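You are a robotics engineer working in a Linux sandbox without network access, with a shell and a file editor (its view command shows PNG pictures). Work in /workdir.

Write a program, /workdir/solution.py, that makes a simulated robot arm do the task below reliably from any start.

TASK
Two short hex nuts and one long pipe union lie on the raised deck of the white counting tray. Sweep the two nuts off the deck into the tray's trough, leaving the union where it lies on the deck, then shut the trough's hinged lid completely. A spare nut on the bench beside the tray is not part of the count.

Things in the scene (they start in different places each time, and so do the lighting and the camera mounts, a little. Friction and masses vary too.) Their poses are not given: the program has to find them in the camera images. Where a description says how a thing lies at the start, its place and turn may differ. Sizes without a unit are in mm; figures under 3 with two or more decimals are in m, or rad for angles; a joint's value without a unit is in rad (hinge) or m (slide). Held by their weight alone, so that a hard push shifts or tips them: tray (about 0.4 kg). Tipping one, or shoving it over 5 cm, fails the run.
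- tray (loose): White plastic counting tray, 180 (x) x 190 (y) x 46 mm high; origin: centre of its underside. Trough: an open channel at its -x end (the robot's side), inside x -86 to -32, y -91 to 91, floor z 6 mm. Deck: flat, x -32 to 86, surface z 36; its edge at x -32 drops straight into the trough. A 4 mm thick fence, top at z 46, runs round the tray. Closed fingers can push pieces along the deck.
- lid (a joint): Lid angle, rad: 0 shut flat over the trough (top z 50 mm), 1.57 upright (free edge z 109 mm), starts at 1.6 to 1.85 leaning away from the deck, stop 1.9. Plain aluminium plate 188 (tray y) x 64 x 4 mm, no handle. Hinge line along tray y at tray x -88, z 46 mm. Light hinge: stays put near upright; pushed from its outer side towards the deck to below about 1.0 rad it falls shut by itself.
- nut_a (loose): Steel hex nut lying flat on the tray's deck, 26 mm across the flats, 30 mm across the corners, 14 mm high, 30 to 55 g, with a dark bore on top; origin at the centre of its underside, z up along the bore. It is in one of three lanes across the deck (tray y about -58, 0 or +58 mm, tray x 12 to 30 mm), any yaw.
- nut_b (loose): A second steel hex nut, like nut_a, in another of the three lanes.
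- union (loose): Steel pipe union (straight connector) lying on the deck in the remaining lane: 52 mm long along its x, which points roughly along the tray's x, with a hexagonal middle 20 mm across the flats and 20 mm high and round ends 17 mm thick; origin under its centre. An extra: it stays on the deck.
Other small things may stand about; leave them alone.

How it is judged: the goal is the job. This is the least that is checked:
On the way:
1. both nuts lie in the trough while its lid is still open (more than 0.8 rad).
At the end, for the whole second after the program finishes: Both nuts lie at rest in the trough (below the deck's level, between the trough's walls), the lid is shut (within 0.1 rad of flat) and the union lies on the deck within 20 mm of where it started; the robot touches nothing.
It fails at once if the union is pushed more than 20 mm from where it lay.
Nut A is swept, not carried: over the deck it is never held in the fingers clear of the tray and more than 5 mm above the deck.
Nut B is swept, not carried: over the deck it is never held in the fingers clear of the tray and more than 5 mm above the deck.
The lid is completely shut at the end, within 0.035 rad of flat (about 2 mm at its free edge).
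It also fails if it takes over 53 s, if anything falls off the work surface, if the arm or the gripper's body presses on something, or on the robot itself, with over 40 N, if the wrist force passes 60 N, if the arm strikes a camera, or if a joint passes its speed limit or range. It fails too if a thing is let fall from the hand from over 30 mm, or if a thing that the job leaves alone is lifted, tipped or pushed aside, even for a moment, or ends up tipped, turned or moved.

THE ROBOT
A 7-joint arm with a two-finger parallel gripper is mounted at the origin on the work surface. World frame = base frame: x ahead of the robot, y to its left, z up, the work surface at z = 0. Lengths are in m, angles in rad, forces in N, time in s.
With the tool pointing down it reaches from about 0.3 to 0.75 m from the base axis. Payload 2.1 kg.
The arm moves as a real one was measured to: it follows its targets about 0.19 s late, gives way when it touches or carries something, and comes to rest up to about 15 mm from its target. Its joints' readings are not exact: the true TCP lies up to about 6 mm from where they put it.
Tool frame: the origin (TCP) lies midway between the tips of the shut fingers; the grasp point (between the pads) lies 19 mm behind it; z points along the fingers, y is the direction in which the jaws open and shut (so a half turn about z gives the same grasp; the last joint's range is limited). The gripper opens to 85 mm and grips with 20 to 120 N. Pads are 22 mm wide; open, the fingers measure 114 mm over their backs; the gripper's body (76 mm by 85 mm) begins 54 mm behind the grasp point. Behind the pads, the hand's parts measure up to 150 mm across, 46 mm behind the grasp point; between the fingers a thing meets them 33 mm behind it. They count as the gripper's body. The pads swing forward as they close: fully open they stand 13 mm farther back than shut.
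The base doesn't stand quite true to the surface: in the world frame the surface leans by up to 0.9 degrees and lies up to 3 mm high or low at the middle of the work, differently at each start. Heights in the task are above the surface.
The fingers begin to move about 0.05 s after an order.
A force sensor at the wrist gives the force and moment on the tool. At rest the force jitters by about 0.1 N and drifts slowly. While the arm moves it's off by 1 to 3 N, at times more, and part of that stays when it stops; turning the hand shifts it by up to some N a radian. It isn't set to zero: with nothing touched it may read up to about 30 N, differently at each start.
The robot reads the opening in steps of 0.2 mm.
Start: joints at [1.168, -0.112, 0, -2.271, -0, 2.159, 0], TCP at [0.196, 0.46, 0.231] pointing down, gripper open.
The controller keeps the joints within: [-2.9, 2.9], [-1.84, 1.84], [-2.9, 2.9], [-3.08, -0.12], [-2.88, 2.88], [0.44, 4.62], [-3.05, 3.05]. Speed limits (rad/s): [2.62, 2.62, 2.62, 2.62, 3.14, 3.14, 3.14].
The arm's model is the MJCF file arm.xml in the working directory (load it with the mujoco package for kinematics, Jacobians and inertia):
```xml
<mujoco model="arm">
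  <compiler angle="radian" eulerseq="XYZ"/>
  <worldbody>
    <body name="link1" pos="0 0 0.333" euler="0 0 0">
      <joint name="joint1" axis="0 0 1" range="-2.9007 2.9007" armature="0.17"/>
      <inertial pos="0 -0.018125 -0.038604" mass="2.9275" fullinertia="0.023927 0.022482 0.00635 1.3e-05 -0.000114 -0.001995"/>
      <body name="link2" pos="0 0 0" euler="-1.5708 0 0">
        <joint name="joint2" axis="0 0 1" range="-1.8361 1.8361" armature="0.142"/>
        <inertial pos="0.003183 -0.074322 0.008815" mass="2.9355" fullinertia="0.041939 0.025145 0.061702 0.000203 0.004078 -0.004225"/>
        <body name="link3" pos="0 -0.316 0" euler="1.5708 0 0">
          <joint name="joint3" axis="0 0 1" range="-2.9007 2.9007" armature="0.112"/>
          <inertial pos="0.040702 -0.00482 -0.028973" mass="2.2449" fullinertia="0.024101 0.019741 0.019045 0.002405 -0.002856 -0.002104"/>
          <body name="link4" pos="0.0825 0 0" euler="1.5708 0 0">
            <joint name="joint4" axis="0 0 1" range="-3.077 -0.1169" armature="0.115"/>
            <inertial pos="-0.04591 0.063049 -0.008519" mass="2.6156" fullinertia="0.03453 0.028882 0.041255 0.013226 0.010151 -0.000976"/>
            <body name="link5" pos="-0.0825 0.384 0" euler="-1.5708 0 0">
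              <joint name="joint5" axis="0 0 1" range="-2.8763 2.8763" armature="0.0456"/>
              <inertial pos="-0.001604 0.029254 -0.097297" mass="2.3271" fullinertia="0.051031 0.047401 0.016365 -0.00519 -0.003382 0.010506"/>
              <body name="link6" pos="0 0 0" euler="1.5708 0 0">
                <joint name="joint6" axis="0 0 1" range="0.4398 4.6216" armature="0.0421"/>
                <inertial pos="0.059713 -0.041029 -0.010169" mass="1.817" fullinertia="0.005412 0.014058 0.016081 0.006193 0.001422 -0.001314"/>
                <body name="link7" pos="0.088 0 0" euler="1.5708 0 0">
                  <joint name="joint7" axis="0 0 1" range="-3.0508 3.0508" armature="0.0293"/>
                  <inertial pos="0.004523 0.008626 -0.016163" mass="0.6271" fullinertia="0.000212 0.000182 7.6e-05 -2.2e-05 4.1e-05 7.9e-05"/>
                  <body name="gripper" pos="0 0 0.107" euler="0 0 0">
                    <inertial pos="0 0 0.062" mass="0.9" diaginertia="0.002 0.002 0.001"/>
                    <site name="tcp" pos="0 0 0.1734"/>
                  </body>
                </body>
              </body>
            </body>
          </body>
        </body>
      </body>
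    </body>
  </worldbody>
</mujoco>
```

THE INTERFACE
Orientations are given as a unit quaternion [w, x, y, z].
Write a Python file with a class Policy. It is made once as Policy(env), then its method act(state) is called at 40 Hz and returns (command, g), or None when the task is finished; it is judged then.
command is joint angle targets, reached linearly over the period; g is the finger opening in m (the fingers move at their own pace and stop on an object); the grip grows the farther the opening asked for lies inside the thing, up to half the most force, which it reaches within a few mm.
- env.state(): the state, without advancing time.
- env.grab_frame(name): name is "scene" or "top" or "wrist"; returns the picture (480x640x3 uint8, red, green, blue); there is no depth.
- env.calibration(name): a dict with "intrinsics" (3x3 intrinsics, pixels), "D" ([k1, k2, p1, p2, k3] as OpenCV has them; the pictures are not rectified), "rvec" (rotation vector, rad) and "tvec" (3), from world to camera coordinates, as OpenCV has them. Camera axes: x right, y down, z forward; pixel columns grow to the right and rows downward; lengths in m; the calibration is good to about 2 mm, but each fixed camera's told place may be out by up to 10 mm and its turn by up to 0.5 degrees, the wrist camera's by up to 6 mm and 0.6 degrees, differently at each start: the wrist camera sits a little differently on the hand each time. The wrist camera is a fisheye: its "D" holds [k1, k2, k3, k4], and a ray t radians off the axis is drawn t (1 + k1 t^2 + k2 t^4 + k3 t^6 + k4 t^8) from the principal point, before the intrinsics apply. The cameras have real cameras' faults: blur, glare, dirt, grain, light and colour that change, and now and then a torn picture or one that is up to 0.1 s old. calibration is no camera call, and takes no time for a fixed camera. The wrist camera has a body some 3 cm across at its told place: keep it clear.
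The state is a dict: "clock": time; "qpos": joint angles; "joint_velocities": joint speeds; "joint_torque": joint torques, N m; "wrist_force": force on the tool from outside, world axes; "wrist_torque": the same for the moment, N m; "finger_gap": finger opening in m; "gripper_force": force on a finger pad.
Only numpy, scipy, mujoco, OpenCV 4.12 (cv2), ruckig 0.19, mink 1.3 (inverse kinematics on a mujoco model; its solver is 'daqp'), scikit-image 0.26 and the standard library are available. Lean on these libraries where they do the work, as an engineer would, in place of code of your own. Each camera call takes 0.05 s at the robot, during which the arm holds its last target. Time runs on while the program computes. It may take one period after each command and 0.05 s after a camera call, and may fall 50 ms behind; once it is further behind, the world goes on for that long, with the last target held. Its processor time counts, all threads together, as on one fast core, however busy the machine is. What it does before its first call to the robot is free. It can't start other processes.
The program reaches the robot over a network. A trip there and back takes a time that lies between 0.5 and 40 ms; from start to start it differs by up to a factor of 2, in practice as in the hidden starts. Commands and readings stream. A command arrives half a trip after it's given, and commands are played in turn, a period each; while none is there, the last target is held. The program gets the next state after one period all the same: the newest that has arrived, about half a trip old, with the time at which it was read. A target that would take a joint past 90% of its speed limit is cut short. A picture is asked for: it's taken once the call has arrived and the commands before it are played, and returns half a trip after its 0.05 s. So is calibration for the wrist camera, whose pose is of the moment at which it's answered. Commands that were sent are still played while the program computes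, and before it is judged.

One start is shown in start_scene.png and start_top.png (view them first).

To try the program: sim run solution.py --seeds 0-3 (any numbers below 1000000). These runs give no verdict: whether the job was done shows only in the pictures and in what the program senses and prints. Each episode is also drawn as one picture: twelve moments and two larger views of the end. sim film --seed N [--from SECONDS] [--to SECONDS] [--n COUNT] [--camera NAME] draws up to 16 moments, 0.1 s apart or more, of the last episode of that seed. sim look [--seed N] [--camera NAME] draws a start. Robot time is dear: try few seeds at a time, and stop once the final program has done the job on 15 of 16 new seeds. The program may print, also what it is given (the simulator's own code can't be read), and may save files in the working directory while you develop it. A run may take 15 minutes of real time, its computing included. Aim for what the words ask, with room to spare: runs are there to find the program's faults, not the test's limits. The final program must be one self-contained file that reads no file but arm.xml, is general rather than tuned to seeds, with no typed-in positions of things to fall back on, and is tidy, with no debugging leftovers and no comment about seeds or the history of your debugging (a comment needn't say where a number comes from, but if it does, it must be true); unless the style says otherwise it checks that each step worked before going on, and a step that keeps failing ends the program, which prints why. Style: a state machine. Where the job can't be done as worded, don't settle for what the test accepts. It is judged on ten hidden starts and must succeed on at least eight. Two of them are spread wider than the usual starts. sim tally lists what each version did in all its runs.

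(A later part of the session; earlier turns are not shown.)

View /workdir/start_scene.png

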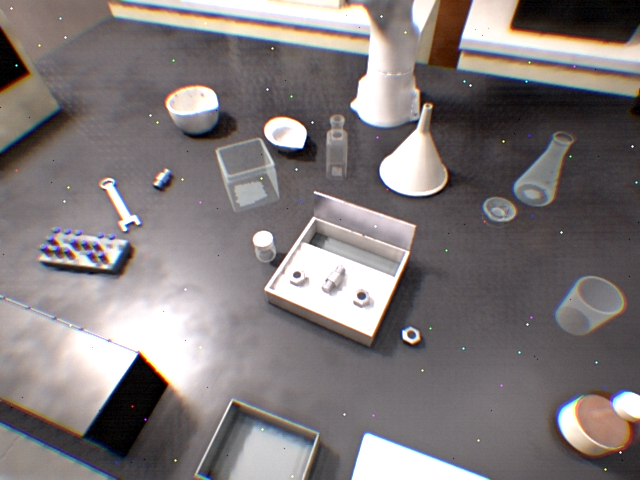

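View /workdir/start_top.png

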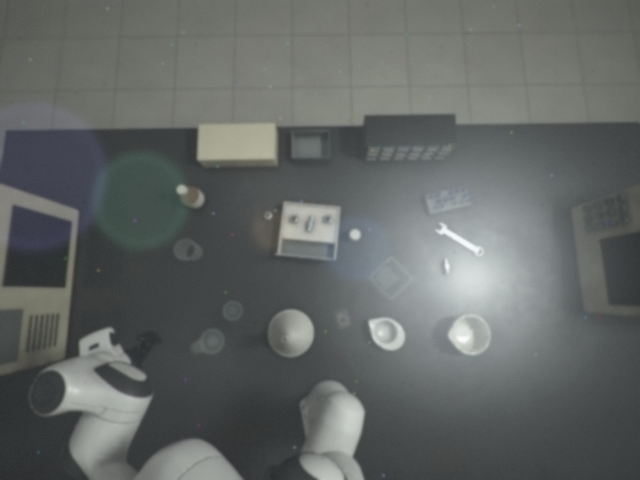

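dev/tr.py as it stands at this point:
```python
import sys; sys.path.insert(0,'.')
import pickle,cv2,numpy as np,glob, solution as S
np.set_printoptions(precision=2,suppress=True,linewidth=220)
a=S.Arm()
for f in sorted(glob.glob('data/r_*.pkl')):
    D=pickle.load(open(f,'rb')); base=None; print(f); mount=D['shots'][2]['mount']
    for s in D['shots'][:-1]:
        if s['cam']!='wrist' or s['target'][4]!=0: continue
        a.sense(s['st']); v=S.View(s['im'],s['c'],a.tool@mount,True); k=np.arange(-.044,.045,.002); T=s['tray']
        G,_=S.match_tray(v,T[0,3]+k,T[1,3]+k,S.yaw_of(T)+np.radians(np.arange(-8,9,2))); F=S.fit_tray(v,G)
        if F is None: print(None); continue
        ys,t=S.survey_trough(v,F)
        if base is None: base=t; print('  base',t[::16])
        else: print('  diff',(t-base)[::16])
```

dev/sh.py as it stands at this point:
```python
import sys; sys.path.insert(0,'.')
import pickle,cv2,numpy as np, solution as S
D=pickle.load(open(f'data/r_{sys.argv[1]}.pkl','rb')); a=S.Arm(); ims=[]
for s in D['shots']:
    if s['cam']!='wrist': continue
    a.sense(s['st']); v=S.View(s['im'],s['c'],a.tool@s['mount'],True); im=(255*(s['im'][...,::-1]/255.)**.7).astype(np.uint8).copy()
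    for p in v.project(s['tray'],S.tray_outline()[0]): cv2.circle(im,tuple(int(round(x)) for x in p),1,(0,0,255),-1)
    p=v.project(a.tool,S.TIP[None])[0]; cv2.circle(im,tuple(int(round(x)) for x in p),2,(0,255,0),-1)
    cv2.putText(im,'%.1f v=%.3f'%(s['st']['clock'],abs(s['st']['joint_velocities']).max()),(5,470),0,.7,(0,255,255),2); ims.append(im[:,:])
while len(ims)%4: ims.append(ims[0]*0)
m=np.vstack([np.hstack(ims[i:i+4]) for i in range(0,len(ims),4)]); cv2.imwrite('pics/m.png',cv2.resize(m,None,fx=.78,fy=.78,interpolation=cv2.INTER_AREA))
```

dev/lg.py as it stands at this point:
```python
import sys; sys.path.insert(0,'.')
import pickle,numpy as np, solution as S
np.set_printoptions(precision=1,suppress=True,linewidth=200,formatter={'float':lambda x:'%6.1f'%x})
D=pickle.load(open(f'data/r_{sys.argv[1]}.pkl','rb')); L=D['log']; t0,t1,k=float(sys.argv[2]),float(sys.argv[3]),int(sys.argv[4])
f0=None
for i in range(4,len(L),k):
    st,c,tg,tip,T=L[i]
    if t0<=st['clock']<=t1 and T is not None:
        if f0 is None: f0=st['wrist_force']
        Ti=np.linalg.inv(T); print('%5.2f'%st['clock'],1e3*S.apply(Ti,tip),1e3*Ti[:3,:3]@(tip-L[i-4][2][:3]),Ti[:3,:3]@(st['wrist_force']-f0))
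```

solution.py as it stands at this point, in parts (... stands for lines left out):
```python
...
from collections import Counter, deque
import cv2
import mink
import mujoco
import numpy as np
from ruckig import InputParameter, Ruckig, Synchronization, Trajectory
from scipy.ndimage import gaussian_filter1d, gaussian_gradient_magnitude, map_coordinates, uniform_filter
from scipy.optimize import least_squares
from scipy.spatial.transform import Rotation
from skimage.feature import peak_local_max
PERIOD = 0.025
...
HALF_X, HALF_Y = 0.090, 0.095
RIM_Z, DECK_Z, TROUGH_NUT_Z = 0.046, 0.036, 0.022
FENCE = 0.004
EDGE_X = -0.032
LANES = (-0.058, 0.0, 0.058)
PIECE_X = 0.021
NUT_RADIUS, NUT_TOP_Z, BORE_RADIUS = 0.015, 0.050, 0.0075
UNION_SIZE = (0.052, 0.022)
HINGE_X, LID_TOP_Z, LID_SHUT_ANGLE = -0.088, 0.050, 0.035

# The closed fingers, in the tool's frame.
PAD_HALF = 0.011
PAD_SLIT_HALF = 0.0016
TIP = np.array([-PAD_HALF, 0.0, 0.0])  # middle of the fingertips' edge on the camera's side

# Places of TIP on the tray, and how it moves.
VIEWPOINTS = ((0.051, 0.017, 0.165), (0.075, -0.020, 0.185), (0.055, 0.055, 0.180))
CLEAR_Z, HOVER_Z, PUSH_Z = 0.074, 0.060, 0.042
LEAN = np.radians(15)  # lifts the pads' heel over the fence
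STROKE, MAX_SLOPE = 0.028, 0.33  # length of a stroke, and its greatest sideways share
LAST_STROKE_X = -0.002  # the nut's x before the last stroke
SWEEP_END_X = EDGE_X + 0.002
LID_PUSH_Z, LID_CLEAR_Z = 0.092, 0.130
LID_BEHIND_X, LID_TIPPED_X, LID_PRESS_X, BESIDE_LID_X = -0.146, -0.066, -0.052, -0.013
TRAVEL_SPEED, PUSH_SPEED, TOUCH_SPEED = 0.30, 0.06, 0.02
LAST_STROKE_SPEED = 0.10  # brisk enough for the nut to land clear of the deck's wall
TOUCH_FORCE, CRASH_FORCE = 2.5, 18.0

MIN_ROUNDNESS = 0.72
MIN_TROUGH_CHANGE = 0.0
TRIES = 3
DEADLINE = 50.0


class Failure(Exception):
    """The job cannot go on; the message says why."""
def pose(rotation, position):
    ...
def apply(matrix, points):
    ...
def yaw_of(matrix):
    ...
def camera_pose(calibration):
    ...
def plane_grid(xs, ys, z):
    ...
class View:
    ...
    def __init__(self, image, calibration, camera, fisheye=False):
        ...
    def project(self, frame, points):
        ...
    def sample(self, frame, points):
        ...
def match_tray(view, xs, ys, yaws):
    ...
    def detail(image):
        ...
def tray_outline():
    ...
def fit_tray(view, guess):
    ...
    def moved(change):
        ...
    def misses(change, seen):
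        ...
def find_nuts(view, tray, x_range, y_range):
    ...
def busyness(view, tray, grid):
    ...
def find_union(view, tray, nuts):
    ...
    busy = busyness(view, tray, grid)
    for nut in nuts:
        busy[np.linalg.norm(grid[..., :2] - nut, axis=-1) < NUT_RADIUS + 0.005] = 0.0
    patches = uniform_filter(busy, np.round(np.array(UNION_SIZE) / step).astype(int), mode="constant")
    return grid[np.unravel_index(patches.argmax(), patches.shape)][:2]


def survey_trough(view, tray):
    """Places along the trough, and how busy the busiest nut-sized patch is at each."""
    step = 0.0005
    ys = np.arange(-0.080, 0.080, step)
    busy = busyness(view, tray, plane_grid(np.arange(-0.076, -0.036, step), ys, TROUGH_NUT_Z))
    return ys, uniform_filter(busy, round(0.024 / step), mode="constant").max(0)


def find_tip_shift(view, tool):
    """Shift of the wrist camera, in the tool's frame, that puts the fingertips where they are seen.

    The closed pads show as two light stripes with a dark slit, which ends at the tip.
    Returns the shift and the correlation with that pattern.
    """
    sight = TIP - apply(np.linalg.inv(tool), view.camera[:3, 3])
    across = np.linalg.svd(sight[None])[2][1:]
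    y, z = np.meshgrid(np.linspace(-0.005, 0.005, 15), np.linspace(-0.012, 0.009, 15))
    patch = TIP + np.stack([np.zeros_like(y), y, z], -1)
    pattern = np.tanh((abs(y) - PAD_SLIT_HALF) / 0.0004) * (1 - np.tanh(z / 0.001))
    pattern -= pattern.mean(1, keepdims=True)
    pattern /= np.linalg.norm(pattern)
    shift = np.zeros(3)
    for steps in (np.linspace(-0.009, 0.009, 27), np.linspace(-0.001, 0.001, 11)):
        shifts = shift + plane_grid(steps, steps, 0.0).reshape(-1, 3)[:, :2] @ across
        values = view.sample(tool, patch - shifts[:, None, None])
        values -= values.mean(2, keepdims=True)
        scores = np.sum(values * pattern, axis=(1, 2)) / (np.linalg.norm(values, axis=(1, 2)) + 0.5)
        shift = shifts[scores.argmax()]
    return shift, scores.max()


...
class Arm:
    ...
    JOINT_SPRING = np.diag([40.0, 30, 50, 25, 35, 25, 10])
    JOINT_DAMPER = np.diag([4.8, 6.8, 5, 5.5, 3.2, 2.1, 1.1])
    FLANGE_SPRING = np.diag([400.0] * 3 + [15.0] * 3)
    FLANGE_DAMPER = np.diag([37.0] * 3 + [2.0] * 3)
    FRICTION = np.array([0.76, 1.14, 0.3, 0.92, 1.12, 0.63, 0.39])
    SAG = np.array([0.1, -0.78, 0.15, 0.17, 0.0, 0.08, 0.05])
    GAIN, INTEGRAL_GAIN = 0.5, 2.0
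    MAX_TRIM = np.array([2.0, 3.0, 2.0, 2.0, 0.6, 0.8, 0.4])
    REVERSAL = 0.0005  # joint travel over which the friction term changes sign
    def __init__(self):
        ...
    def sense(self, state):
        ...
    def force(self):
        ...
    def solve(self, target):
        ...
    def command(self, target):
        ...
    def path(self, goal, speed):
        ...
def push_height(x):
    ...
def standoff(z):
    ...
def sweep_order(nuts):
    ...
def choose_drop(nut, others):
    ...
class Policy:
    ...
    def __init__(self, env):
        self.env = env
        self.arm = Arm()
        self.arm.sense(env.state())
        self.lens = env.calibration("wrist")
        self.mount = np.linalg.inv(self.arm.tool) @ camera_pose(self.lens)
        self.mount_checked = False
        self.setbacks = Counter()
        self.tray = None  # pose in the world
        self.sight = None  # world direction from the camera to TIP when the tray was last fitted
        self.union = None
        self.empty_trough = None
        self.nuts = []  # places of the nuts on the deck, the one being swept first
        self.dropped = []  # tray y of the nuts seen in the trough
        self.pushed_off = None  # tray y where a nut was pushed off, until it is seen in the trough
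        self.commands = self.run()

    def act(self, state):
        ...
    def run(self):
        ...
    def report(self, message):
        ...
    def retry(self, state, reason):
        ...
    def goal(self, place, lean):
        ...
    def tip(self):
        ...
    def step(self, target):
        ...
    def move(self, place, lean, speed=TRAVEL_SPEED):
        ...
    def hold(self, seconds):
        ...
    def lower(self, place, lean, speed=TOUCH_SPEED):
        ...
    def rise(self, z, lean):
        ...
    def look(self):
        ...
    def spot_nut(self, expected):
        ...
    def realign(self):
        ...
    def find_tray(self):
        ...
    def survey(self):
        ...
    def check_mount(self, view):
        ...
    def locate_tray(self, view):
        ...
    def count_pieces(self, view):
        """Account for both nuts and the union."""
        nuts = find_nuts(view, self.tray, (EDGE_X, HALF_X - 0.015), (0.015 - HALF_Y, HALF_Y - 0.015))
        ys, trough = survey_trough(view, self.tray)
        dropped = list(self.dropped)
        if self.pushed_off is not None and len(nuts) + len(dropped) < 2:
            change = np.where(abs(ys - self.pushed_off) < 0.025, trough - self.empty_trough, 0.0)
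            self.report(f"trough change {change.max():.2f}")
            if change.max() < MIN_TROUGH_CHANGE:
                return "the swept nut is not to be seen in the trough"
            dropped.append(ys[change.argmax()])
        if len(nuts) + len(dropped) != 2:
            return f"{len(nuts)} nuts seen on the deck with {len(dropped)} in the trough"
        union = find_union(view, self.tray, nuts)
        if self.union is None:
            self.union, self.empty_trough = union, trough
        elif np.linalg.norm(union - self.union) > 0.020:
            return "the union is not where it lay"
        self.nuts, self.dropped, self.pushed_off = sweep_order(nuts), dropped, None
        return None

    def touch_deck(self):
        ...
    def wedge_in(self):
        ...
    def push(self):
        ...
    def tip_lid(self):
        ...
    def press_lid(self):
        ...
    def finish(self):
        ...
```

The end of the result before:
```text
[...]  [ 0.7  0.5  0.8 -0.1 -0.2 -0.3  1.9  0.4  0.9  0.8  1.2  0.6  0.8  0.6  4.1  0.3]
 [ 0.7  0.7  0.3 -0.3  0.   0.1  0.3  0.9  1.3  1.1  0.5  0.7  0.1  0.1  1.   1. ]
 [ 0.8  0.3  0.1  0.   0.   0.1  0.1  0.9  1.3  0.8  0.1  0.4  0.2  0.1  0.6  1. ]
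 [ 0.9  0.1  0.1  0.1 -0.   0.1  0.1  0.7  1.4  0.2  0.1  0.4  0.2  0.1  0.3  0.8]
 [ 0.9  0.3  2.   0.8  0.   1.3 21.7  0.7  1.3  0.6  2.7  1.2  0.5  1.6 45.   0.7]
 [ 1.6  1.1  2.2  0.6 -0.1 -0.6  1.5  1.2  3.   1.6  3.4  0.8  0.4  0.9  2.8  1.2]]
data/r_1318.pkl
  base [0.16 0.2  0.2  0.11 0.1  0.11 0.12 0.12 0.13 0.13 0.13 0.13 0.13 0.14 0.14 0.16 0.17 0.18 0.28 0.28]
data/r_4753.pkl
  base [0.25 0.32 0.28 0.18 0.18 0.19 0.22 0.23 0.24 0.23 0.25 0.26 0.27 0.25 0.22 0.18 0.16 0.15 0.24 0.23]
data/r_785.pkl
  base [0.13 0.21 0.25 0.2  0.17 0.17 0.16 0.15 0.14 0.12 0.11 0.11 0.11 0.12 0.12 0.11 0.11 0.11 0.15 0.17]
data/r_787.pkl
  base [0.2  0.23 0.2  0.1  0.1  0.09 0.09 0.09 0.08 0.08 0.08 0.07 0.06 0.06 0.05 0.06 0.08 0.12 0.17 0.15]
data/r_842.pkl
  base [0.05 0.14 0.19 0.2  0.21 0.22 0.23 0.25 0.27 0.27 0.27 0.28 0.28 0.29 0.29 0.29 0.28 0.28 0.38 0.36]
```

```bash
cd /workdir; cat > dev/tr.py <<'E'
import sys; sys.path.insert(0,'.')
import pickle,cv2,numpy as np,glob, solution as S
from scipy.ndimage import gaussian_filter as gf, uniform_filter as uf
np.set_printoptions(precision=2,suppress=True,linewidth=220)
a=S.Arm(); rows=[]
for f in sorted(glob.glob('data/r_*.pkl')):
    D=pickle.load(open(f,'rb')); base=None; print(f); mount=D['shots'][2]['mount']; row=[]
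    for s in D['shots'][:-1]:
        if s['cam']!='wrist' or abs(s['target'][4])>.01: continue
        a.sense(s['st']); v=S.View(s['im'],s['c'],a.tool@mount,True); k=np.arange(-.044,.045,.002); T=s['tray']
        G,_=S.match_tray(v,T[0,3]+k,T[1,3]+k,S.yaw_of(T)+np.radians(np.arange(-8,9,2))); F=S.fit_tray(v,G)
        if F is None: print(None); continue
        ys,t=S.survey_trough(v,F)
        o=v.sample(F,S.plane_grid(np.arange(-.084,-.036,.0005),np.arange(-.085,.085,.0005),.022)); row.append(o*16)
        h=gf(o,1.5)-gf(o,8)
        if base is None: base=t; h0=h
        else:
            print('  diff',(t-base)[::16]); g=(h*h0).sum()/(h0*h0).sum(); print('  pix ',np.sqrt(uf((h-h0)**2,48,mode='constant')).max(0)[10::16][:20])
    rows.append(np.hstack((row+[row[0]*0]*3)[:3]))
cv2.imwrite('pics/m.png',cv2.resize(np.vstack(rows).clip(0,255).astype(np.uint8),None,fx=1.6,fy=1.6))
E
python dev/tr.py
```

View /workdir/pics/m.png

```text
data/r_1318.pkl
  diff [-0.   -0.   -0.01 -0.   -0.   -0.01 -0.02  0.01  0.06  0.09  0.09  0.09  0.09  0.05 -0.01 -0.03 -0.03 -0.02 -0.02 -0.02]
  pix  [0.27 0.3  0.33 0.33 0.3  0.22 0.21 0.3  0.43 0.61 0.7  0.68 0.54 0.41 0.36 0.31 0.3  0.33 0.37 0.38]
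  diff [-0.03  0.01  0.04  0.13  0.1   0.09  0.05  0.07  0.11  0.13  0.12  0.1   0.11  0.08  0.03 -0.   -0.01 -0.01  0.01  0.01]
  pix  [0.27 0.42 0.61 0.74 0.69 0.54 0.3  0.4  0.53 0.72 0.8  0.77 0.62 0.38 0.25 0.23 0.24 0.21 0.31 0.47]
data/r_4753.pkl
  diff [ 0.01  0.03  0.19  0.31  0.37  0.37  0.3   0.23  0.1   0.05  0.04  0.03 -0.   -0.03 -0.03 -0.02  0.    0.01  0.   -0.  ]
  pix  [0.27 0.35 1.09 1.4  1.57 1.63 1.51 1.32 0.78 0.45 0.36 0.3  0.33 0.36 0.34 0.32 0.29 0.27 0.27 0.25]
  diff [0.01 0.02 0.19 0.3  0.36 0.37 0.3  0.23 0.09 0.05 0.03 0.02 0.01 0.1  0.21 0.27 0.22 0.21 0.16 0.14]
  pix  [0.26 0.33 1.08 1.36 1.52 1.57 1.48 1.31 0.72 0.35 0.33 0.32 0.3  0.56 1.2  1.32 1.36 1.31 1.21 1.05]
data/r_785.pkl
  diff [-0.05 -0.04 -0.03 -0.01 -0.   -0.01 -0.    0.01  0.03  0.08  0.19  0.27  0.36  0.4   0.38  0.31  0.19  0.12  0.03  0.03]
  pix  [0.19 0.25 0.26 0.23 0.2  0.2  0.22 0.25 0.26 0.29 0.39 0.62 1.31 1.71 1.72 1.28 0.54 0.22 0.29 0.34]
  diff [ 0.01  0.01  0.01 -0.03 -0.02 -0.03 -0.03 -0.02 -0.01  0.03  0.18  0.27  0.4   0.45  0.41  0.35  0.31  0.39  0.38  0.2 ]
  pix  [0.13 0.19 0.2  0.2  0.17 0.18 0.19 0.18 0.16 0.19 0.46 0.63 1.25 1.62 1.62 1.26 1.4  1.89 2.07 1.66]
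data/r_787.pkl
  diff [-0.03 -0.04 -0.02 -0.03 -0.03 -0.02 -0.01  0.    0.08  0.14  0.21  0.21  0.17  0.09  0.04  0.02  0.01  0.01  0.05  0.06]
  pix  [0.23 0.25 0.21 0.2  0.21 0.2  0.22 0.25 0.35 0.78 1.07 1.07 0.82 0.34 0.22 0.22 0.21 0.12 0.12 0.15]
  diff [ 0.01  0.    0.01 -0.02 -0.02 -0.01  0.    0.05  0.13  0.21  0.27  0.26  0.22  0.16  0.18  0.18  0.2   0.11  0.07  0.  ]
  pix  [0.19 0.17 0.19 0.2  0.24 0.27 0.26 0.31 0.5  0.96 1.22 1.21 0.89 0.41 0.58 0.87 1.08 0.97 0.71 0.24]
data/r_842.pkl
  diff [ 0.02 -0.02  0.01  0.03  0.03  0.01  0.    0.01 -0.01 -0.02 -0.03  0.01  0.11  0.18  0.23  0.22  0.19  0.14  0.07 -0.02]
  pix  [0.16 0.24 0.25 0.23 0.18 0.17 0.17 0.2  0.25 0.26 0.24 0.48 0.95 1.34 1.81 1.95 1.79 1.23 0.61 0.3 ]
  diff [ 0.03 -0.    0.02  0.02  0.03  0.02  0.02  0.02  0.   -0.01 -0.01 -0.    0.07  0.13  0.21  0.2   0.22  0.21  0.16  0.04]
  pix  [0.17 0.25 0.27 0.24 0.2  0.21 0.22 0.19 0.16 0.17 0.18 0.63 1.01 1.43 1.87 2.14 2.07 2.07 2.14 2.02]
```

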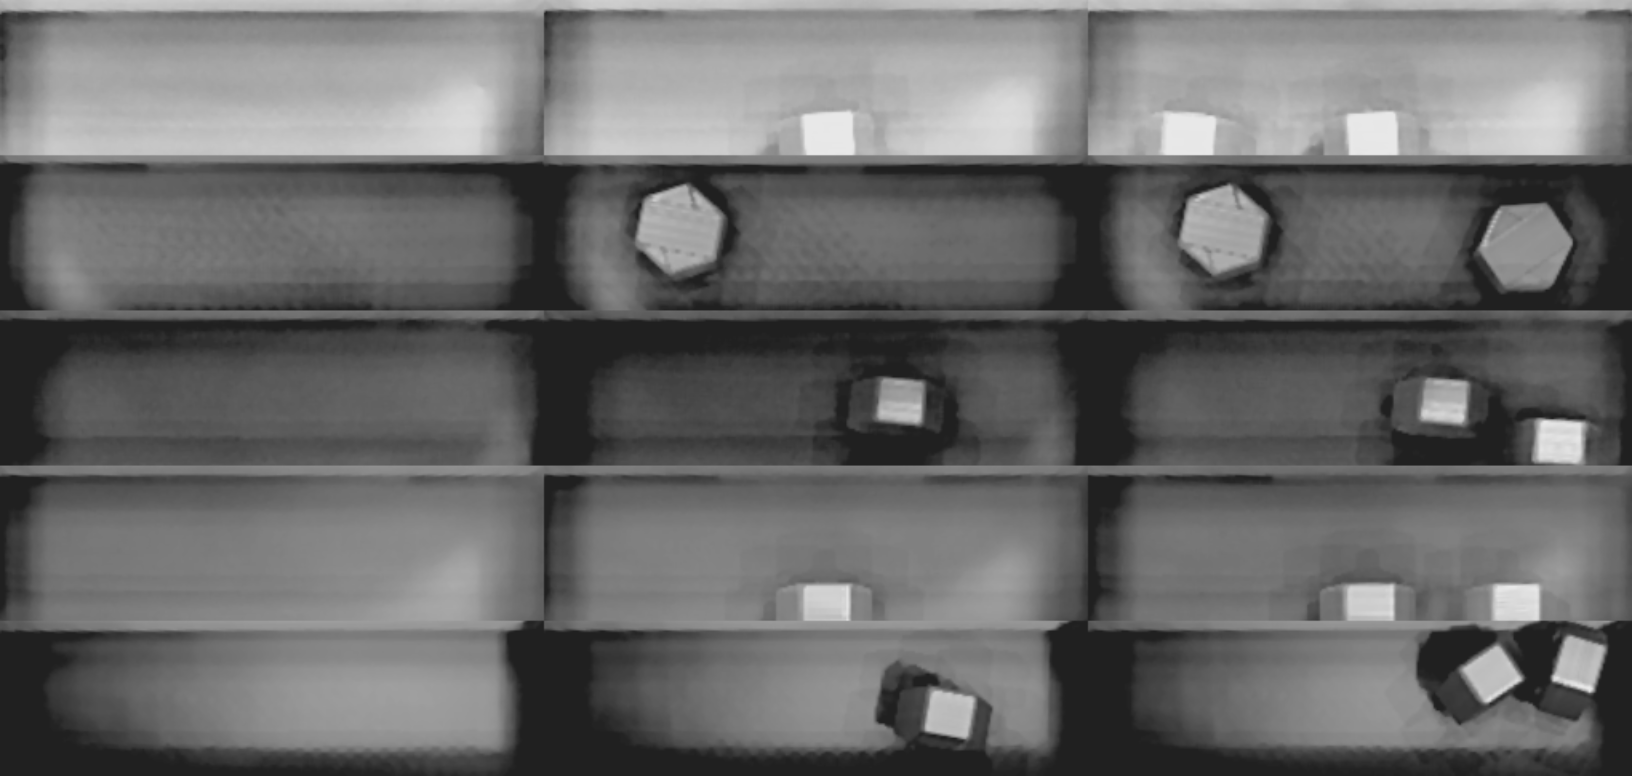

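```bash
cd /workdir; python - <<'E'
s=open('solution.py').read()
def rep(a,b):
    global s
    assert s.count(a)==1,(s.count(a),a)
    s=s.replace(a,b)
a=s.index('def survey_trough('); b=s.index('def find_tip_shift')
s=s[:a]+'''def map_trough(view, tray):
    """Tray y across the trough, and how busy each nut-sized patch of the trough is."""
    step = 0.0005
    ys = np.arange(-0.084, 0.084, step)
    busy = busyness(view, tray, plane_grid(np.arange(-0.082, -0.036, step), ys, TROUGH_NUT_Z))
    return ys, uniform_filter(busy, round(0.024 / step), mode="constant")


'''+s[b:]
rep("ys, trough = survey_trough(","ys, trough = map_trough(")
rep("np.where(abs(ys - self.pushed_off) < 0.025, trough - self.empty_trough, 0.0)","np.where(abs(ys - self.pushed_off) < 0.045, (trough - self.trough).max(0), 0.0)")
rep("            self.union, self.empty_trough = union, trough\n","            self.union = union\n")
rep("sweep_order(nuts), dropped, None\n","sweep_order(nuts), dropped, None\n        self.trough = trough\n")
rep("        self.empty_trough = None\n","        self.trough = None  # its look at the last survey\n")
rep("MIN_TROUGH_CHANGE = 0.0","MIN_TROUGH_CHANGE = 0.06")
rep("(0.051, 0.017, 0.165)","(0.049, 0.017, 0.168)")
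rep('''self.report(f"trough change {change.max():.2f}")''','''self.report(f"trough change {change.max():.2f} at {ys[change.argmax()] * 1e3:.0f} pushed {self.pushed_off * 1e3:.0f} null {(trough - self.trough)[:, abs(ys - ys[change.argmax()]) > 0.045].max():.2f}")''')
open('solution.py','w').write(s)
E
cat solution.py dev/wrap.py > dev/dbg.py; sim run dev/dbg.py --seeds 21,34,42,49 || true
```

```text
seed 21: ran (36.12 s, 0.79 s of it while the program computed)
  peaks (forces smoothed over 0.04 s; joint_speed as a share of its limit): {'wrist_N': 5.58, 'joint_speed': 0.45}
  printed:
    data/r_842.pkl
       tray [606.2   3.2   5.6] [  0.    0.  -17.3] nuts [ 2.8 20.4 52.4 50.8] union [ 19.5 -57. ]
      2.9 s  0 in the trough, 2 on the deck
      4.7 s  realign [-2.   1.6]
      6.5 s  deck felt -3.1 mm from where it was seen
      7.3 s  nut [ 4.  20.8] seen True offset [21.8 -1.1] z 41.7 drop 9
     10.7 s  trough change 0.37 at 38 pushed 4 null 0.04
       tray [608.8   3.6   2.5] [  0.    0.  -17.3] nuts [52.4 50.8] union [ 19.5 -57. ]
     10.7 s  1 in the trough, 1 on the deck
     13.9 s  deck felt -0.1 mm from where it was seen
     15.7 s  realign [-1.2  1.2]
     17.0 s  nut [52.4 50.8] seen True offset [19.9  0.8] z 44.5 drop 68
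     18.1 s  nut [26.4 56.3] seen True offset [16.2 -1.1] z 42.0 drop 68
     19.0 s  nut [13.  58.8] seen True offset [16.4 -1.1] z 42.0 drop 68
     19.8 s  nut [-1.2 61.5] seen True offset [16.4 -1.1] z 42.1 drop 68
     22.7 s  trough change 0.27 at 72 pushed 71 null 0.03
       tray [609.4   3.1   2.3] [  0.    0.  -17.6] nuts [] union [ 19.5 -57. ]
     22.7 s  2 in the trough, 0 on the deck
     32.3 s  lid felt +0.003 rad from flat
     34.8 s  done: both nuts are in the trough and the lid is shut
seed 34: ran (35.4 s, 0.96 s of it while the program computed)
  peaks (forces smoothed over 0.04 s; joint_speed as a share of its limit): {'wrist_N': 6.48, 'joint_speed': 0.42}
  printed:
    data/r_2764.pkl
       tray [545.6  13.1   1. ] [0.  0.  5.5] nuts [ -3.2 -55.6  37.6   4.4] union [27.5 55.5]
      2.7 s  0 in the trough, 2 on the deck
      4.5 s  realign [0.8 4. ]
      6.1 s  deck felt -1.9 mm from where it was seen
      6.9 s  nut [ -2.4 -55.6] seen True offset [22.  -1.2] z 41.4 drop -56
      9.9 s  trough change 0.27 at -38 pushed -56 null 0.03
       tray [547.   13.5  -1.1] [0.  0.  5.7] nuts [37.6  4.4] union [27.5 55.5]
      9.9 s  1 in the trough, 1 on the deck
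     13.2 s  deck felt +0.2 mm from where it was seen
     15.1 s  realign [1.2 4.4]
     16.5 s  nut [37.6  4.4] seen True offset [20.8  0. ] z 42.0 drop 8
     17.5 s  nut [18.2  1.1] seen True offset [16.8  3.7] z 42.2 drop 8
     18.8 s  nut [-2.  4.] seen False offset [17.3 -0.9] z 42.2 drop 8
     21.8 s  trough change 0.28 at 24 pushed 10 null 0.03
       tray [547.5  13.7  -0.9] [0.  0.  5.7] nuts [] union [27.5 55.5]
     21.8 s  2 in the trough, 0 on the deck
     31.6 s  lid felt -0.002 rad from flat
     34.1 s  done: both nuts are in the trough and the lid is shut
seed 42: ran (36.83 s, 0.97 s of it while the program computed)
  peaks (forces smoothed over 0.04 s; joint_speed as a share of its limit): {'wrist_N': 6.9, 'joint_speed': 0.42}
  printed:
    data/r_4201.pkl
       tray [534.3  23.8   7. ] [0.  0.  7.4] nuts [ 10.8  -2.   48.4 -53.6] union [23.  57.5]
      2.6 s  0 in the trough, 2 on the deck
      4.4 s  realign [0.4 4. ]
      6.0 s  deck felt -2.2 mm from where it was seen
      6.9 s  nut [12.  -1.2] seen True offset [21.7 -1.8] z 41.6 drop -2
      7.8 s  nut [-1.2  2.5] seen True offset [16.7 -3.5] z 42.0 drop -2
     11.2 s  trough change 0.15 at -7 pushed -4 null 0.03
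       tray [535.9  24.1   4.6] [0.  0.  7.4] nuts [ 48.4 -53.6] union [23.  57.5]
     11.2 s  1 in the trough, 1 on the deck
     14.6 s  deck felt -0.4 mm from where it was seen
     16.4 s  realign [2.4 4.4]
     17.7 s  nut [ 48.4 -53.2] seen True offset [20.6 -0.6] z 43.5 drop -55
     18.8 s  nut [ 24.4 -56.7] seen True offset [15.9  2.5] z 42.1 drop -55
     19.9 s  nut [ -1.2 -58.9] seen True offset [16.2  2.6] z 42.0 drop -55
     23.1 s  trough change 0.30 at -58 pushed -54 null 0.03
       tray [536.4  23.9   4.2] [0.  0.  7.6] nuts [] union [23.  57.5]
     23.1 s  2 in the trough, 0 on the deck
     33.0 s  lid felt -0.005 rad from flat
     35.5 s  done: both nuts are in the trough and the lid is shut
seed 49: ran (33.46 s, 1.02 s of it while the program computed)
  peaks (forces smoothed over 0.04 s; joint_speed as a share of its limit): {'wrist_N': 7.17, 'joint_speed': 0.44}
  printed:
    data/r_1302.pkl
       tray [568.5  25.5   6.6] [0.  0.  4.3] nuts [ -7.6 -49.2  31.6  -5.2] union [18.  56.5]
      2.7 s  0 in the trough, 2 on the deck
      4.5 s  realign [0.4 4. ]
      6.3 s  deck felt -3.6 mm from where it was seen
      7.1 s  nut [ -6.4 -48.8] seen True offset [20.8 -1.6] z 41.7 drop -53
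     10.1 s  trough change 0.26 at -57 pushed -55 null 0.04
       tray [570.6  26.5   2.8] [0.  0.  4.6] nuts [31.6 -5.6] union [18.  56.5]
     10.1 s  1 in the trough, 1 on the deck
     11.8 s  realign [1.2 4.4]
     13.4 s  deck felt +0.9 mm from where it was seen
     14.2 s  nut [32.8 -4.8] seen True offset [23.7 -2.5] z 41.6 drop -6
     15.2 s  nut [15.8 -7. ] seen True offset [17.1  2.8] z 42.0 drop -6
     16.1 s  nut [ -1.6 -10.5] seen True offset [16.9  3. ] z 42.1 drop -6
     19.5 s  trough change 0.33 at -10 pushed -3 null 0.02
       tray [570.8  26.2   3.9] [0.  0.  4.7] nuts [] union [18.  56.5]
     19.5 s  2 in the trough, 0 on the deck
     29.7 s  lid felt -0.004 rad from flat
     32.1 s  done: both nuts are in the trough and the lid is shut
seed 21 drawn, picture: /workdir/pics/film_15_21.png
seed 34 drawn, picture: /workdir/pics/film_15_34.png
seed 42 drawn, picture: /workdir/pics/film_15_42.png
seed 49 drawn, picture: /workdir/pics/film_15_49.png
4 run
```

```bash
cd /workdir; python dev/sh.py 2764; cp pics/m.png pics/m2.png; python dev/sh.py 842; python dev/lg.py 842 5.8 9 2; sim film --seed 21 --from 7.2 --to 8.7 --n 16 --camera wrist
```

View /workdir/pics/m2.png

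View /workdir/pics/m.png

```text
 5.84 [  28.8   19.6   41.7] [   0.1    0.1    1.3] [   0.0    0.0    0.0]
 5.89 [  28.8   19.6   40.7] [   0.1    0.1    1.3] [  -0.0    0.2   -0.6]
 5.94 [  28.7   19.6   39.7] [   0.1    0.1    1.3] [  -1.0    0.6   -0.0]
 5.99 [  28.7   19.7   38.7] [   0.1    0.1    1.3] [  -0.8    0.1   -0.1]
 6.04 [  28.6   19.7   37.8] [   0.1    0.1    1.4] [  -1.2   -0.4   -0.0]
 6.09 [  28.6   19.8   36.8] [   0.1    0.1    1.4] [  -1.1    0.6    0.2]
 6.14 [  28.5   19.8   35.9] [   0.1    0.1    1.5] [  -1.2    0.6    0.4]
 6.19 [  28.5   19.8   34.9] [   0.1    0.1    1.5] [  -1.4    0.8   -0.1]
 6.24 [  28.4   19.9   33.9] [   0.1    0.1    1.5] [  -1.4    0.1    0.4]
 6.29 [  28.4   19.9   33.0] [   0.1    0.1    1.6] [  -2.6   -0.6    4.2]
 6.34 [  28.8   19.9   33.0] [   0.5    0.1    2.6] [  -2.6   -0.2    3.0]
 6.39 [  28.9   19.9   33.0] [   0.6    0.1    3.6] [  -2.6    0.2    3.1]
 6.44 [  28.9   19.9   33.0] [   0.7    0.0    4.6] [  -2.6    0.0    3.6]
 6.49 [  26.6   19.5   36.0] [   0.7    0.0    5.5] [  -3.1   -0.3    4.8]
 6.54 [  26.7   19.5   35.9] [   0.8    0.0    6.5] [  -2.6   -0.5    5.2]
 6.59 [  26.9   19.6   36.1] [   1.0    0.1    6.5] [  -1.9    0.3    2.7]
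 6.64 [  26.8   19.6   36.0] [   1.0    0.1    5.9] [  -1.8   -0.2    2.7]
 6.69 [  26.8   19.5   36.3] [   1.0    0.0    4.7] [  -0.8    0.2    0.3]
 6.74 [  26.5   19.3   36.7] [   0.7   -0.2    2.7] [  -1.2    0.1   -0.1]
 6.79 [  26.0   19.0   37.2] [   0.2   -0.5    0.5] [  -1.1   -0.1   -0.1]
 6.84 [  25.5   18.9   37.9] [  -0.3   -0.6   -1.2] [  -1.0    0.4   -0.1]
 6.89 [  25.2   18.9   38.6] [  -0.6   -0.6   -2.3] [  -0.6    0.8   -0.1]
 6.94 [  25.1   19.1   39.0] [  -0.7   -0.5   -2.9] [  -0.7    0.5    0.2]
 6.99 [  25.0   19.2   38.9] [  -0.8   -0.3   -3.1] [  -1.0    0.5   -0.5]
 7.04 [  25.0   19.3   38.9] [  -0.8   -0.2   -3.1] [  -0.7    0.5   -0.2]
 7.09 [  25.0   19.5   39.2] [  -0.8   -0.0   -2.8] [  -1.0    0.3   -0.6]
 7.14 [  25.2   19.6   39.7] [  -0.6    0.1   -2.3] [  -0.3    0.9   -0.7]
 7.19 [  25.4   19.7   40.3] [  -0.4    0.2   -1.7] [  -0.2    0.9    0.1]
 7.24 [  25.8   19.7   41.7] [  -0.0    0.2   -0.3] [  -0.4    0.8   -0.3]
 7.36 [  25.9   19.7   42.1] [   0.0    0.1    0.1] [  -0.3    0.2   -0.0]
 7.41 [  25.9   19.7   42.4] [   0.1    0.1    0.4] [  -0.1    0.5   -0.1]
 7.46 [  25.9   19.7   42.4] [   0.1   -0.1    0.4] [  -0.1    0.3   -0.1]
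 7.51 [  25.6   20.2   42.4] [  -0.2   -0.5    0.4] [  -0.3   -0.1    0.1]
 7.56 [  25.4   21.3   42.4] [  -0.4   -0.6    0.4] [  -0.1    0.7    0.5]
 7.61 [  25.4   22.6   42.4] [  -0.4   -0.3    0.4] [  -1.1    0.3    0.5]
 7.66 [  25.3   23.5   42.3] [  -0.4    0.2    0.3] [  -0.3    1.2    0.3]
 7.71 [  25.3   23.6   42.1] [  -0.4    0.3    0.1] [  -0.7    0.5    0.1]
 7.76 [  25.3   23.6   42.0] [  -0.4    0.3   -0.0] [  -0.7    0.3    0.2]
 7.81 [  25.2   23.6   41.9] [   0.0    0.5   -0.1] [  -0.5    0.7    0.2]
 7.86 [  24.3   23.4   41.8] [   0.6    0.8   -0.2] [   0.7    1.0    0.7]
 7.91 [  22.0   22.9   41.5] [   1.2    1.2   -0.5] [   0.7    1.5    0.3]
 7.96 [  18.2   22.1   41.2] [   1.4    1.5   -0.8] [  -0.2    1.7   -0.2]
 8.01 [  13.6   20.8   40.9] [   1.4    1.6   -1.1] [  -0.5    0.7    0.4]
 8.06 [   8.7   19.1   40.7] [   1.3    1.4   -1.3] [  -0.1   -0.3   -0.7]
 8.11 [   3.9   17.4   40.6] [   1.2    1.1   -1.4] [  -0.8    1.1   -1.1]
 8.16 [  -0.8   15.7   40.6] [   1.3    0.8   -1.4] [  -0.0    2.0    0.1]
 8.21 [  -5.5   14.0   40.6] [   1.4    0.6   -1.4] [   0.5    1.3   -0.4]
 8.26 [ -10.1   12.4   40.7] [   1.6    0.4   -1.3] [  -0.1    0.8   -0.2]
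 8.31 [ -14.8   10.8   40.8] [   1.6    0.3   -1.2] [   0.2    0.9   -0.6]
 8.36 [ -19.5    9.4   40.9] [   1.6    0.3   -1.1] [  -0.1   -0.5   -0.4]
 8.41 [ -23.8    8.1   41.0] [   1.2    0.2   -1.0] [  -0.6    0.1   -0.2]
 8.46 [ -27.1    7.1   41.1] [   0.8    0.1   -0.9] [  -1.4   -0.6   -0.0]
 8.51 [ -29.0    6.7   41.3] [   0.4    0.1   -0.7] [  -1.2   -0.3    0.6]
 8.56 [ -29.6    6.6   41.6] [   0.4    0.2   -0.4] [  -0.7    0.7    0.2]
 8.61 [ -29.4    6.6   41.8] [   0.6    0.2   -0.2] [  -0.5    0.3   -0.1]
 8.66 [ -29.3    6.7   42.1] [   0.6    0.3   -0.0] [  -0.3    0.5   -0.4]
 8.71 [ -29.1    6.7   42.5] [   0.7    0.3   -0.1] [  -0.3    0.6   -1.1]
 8.76 [ -28.9    6.5   43.6] [   0.4    0.1   -0.6] [  -1.0    0.7   -1.4]
 8.81 [ -28.2    6.1   46.0] [   0.2   -0.2   -1.2] [  -1.5   -0.3   -1.5]
 8.86 [ -26.9    5.9   49.9] [   0.2   -0.5   -1.5] [  -1.2    0.5   -1.0]
 8.91 [ -25.1    5.9   54.8] [   0.4   -0.5   -1.4] [  -0.7   -0.1    0.2]
 8.96 [ -23.3    6.0   60.2] [   0.7   -0.3   -1.0] [  -0.5    0.7   -0.4]
picture: /workdir/pics/part_0_21.png
```

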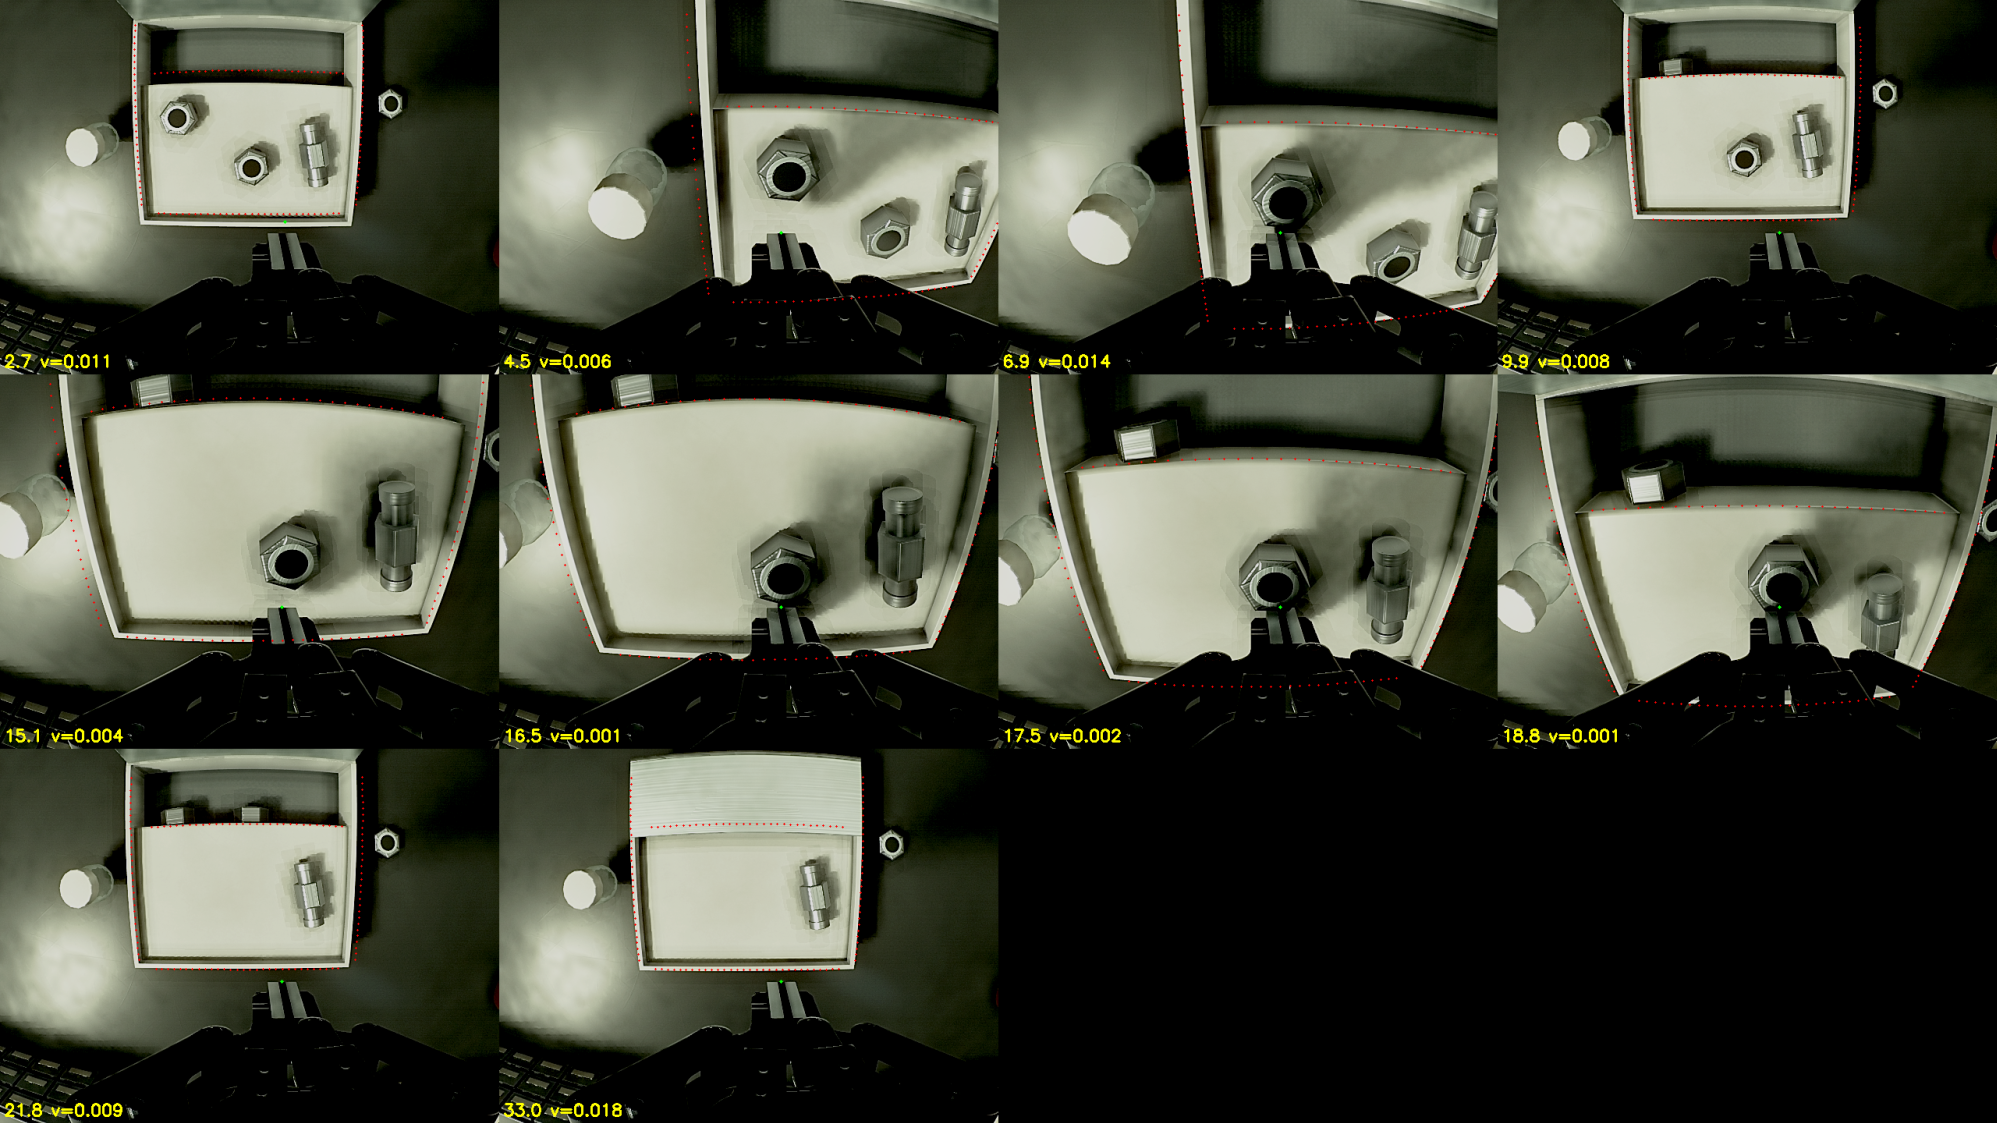

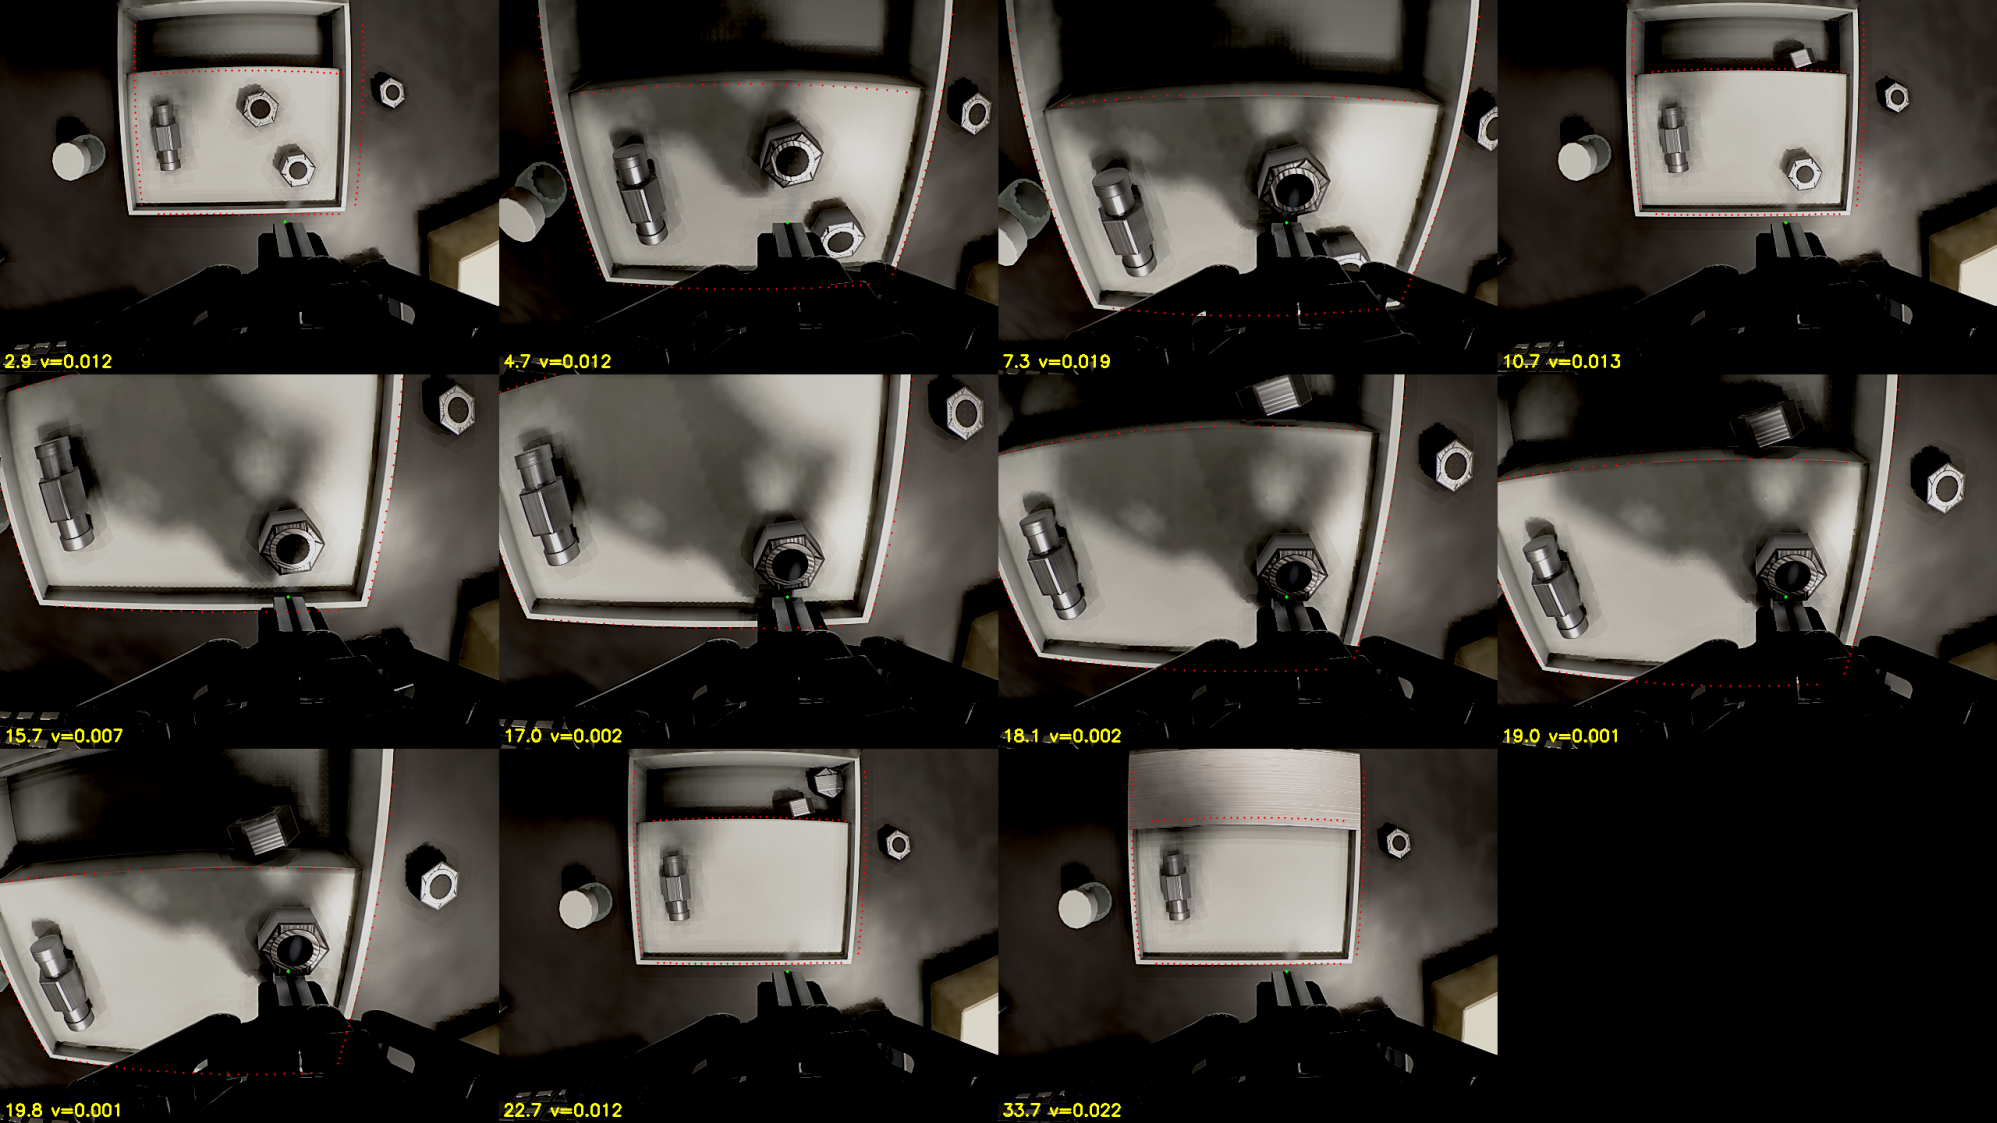

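View /workdir/pics/part_0_21.png

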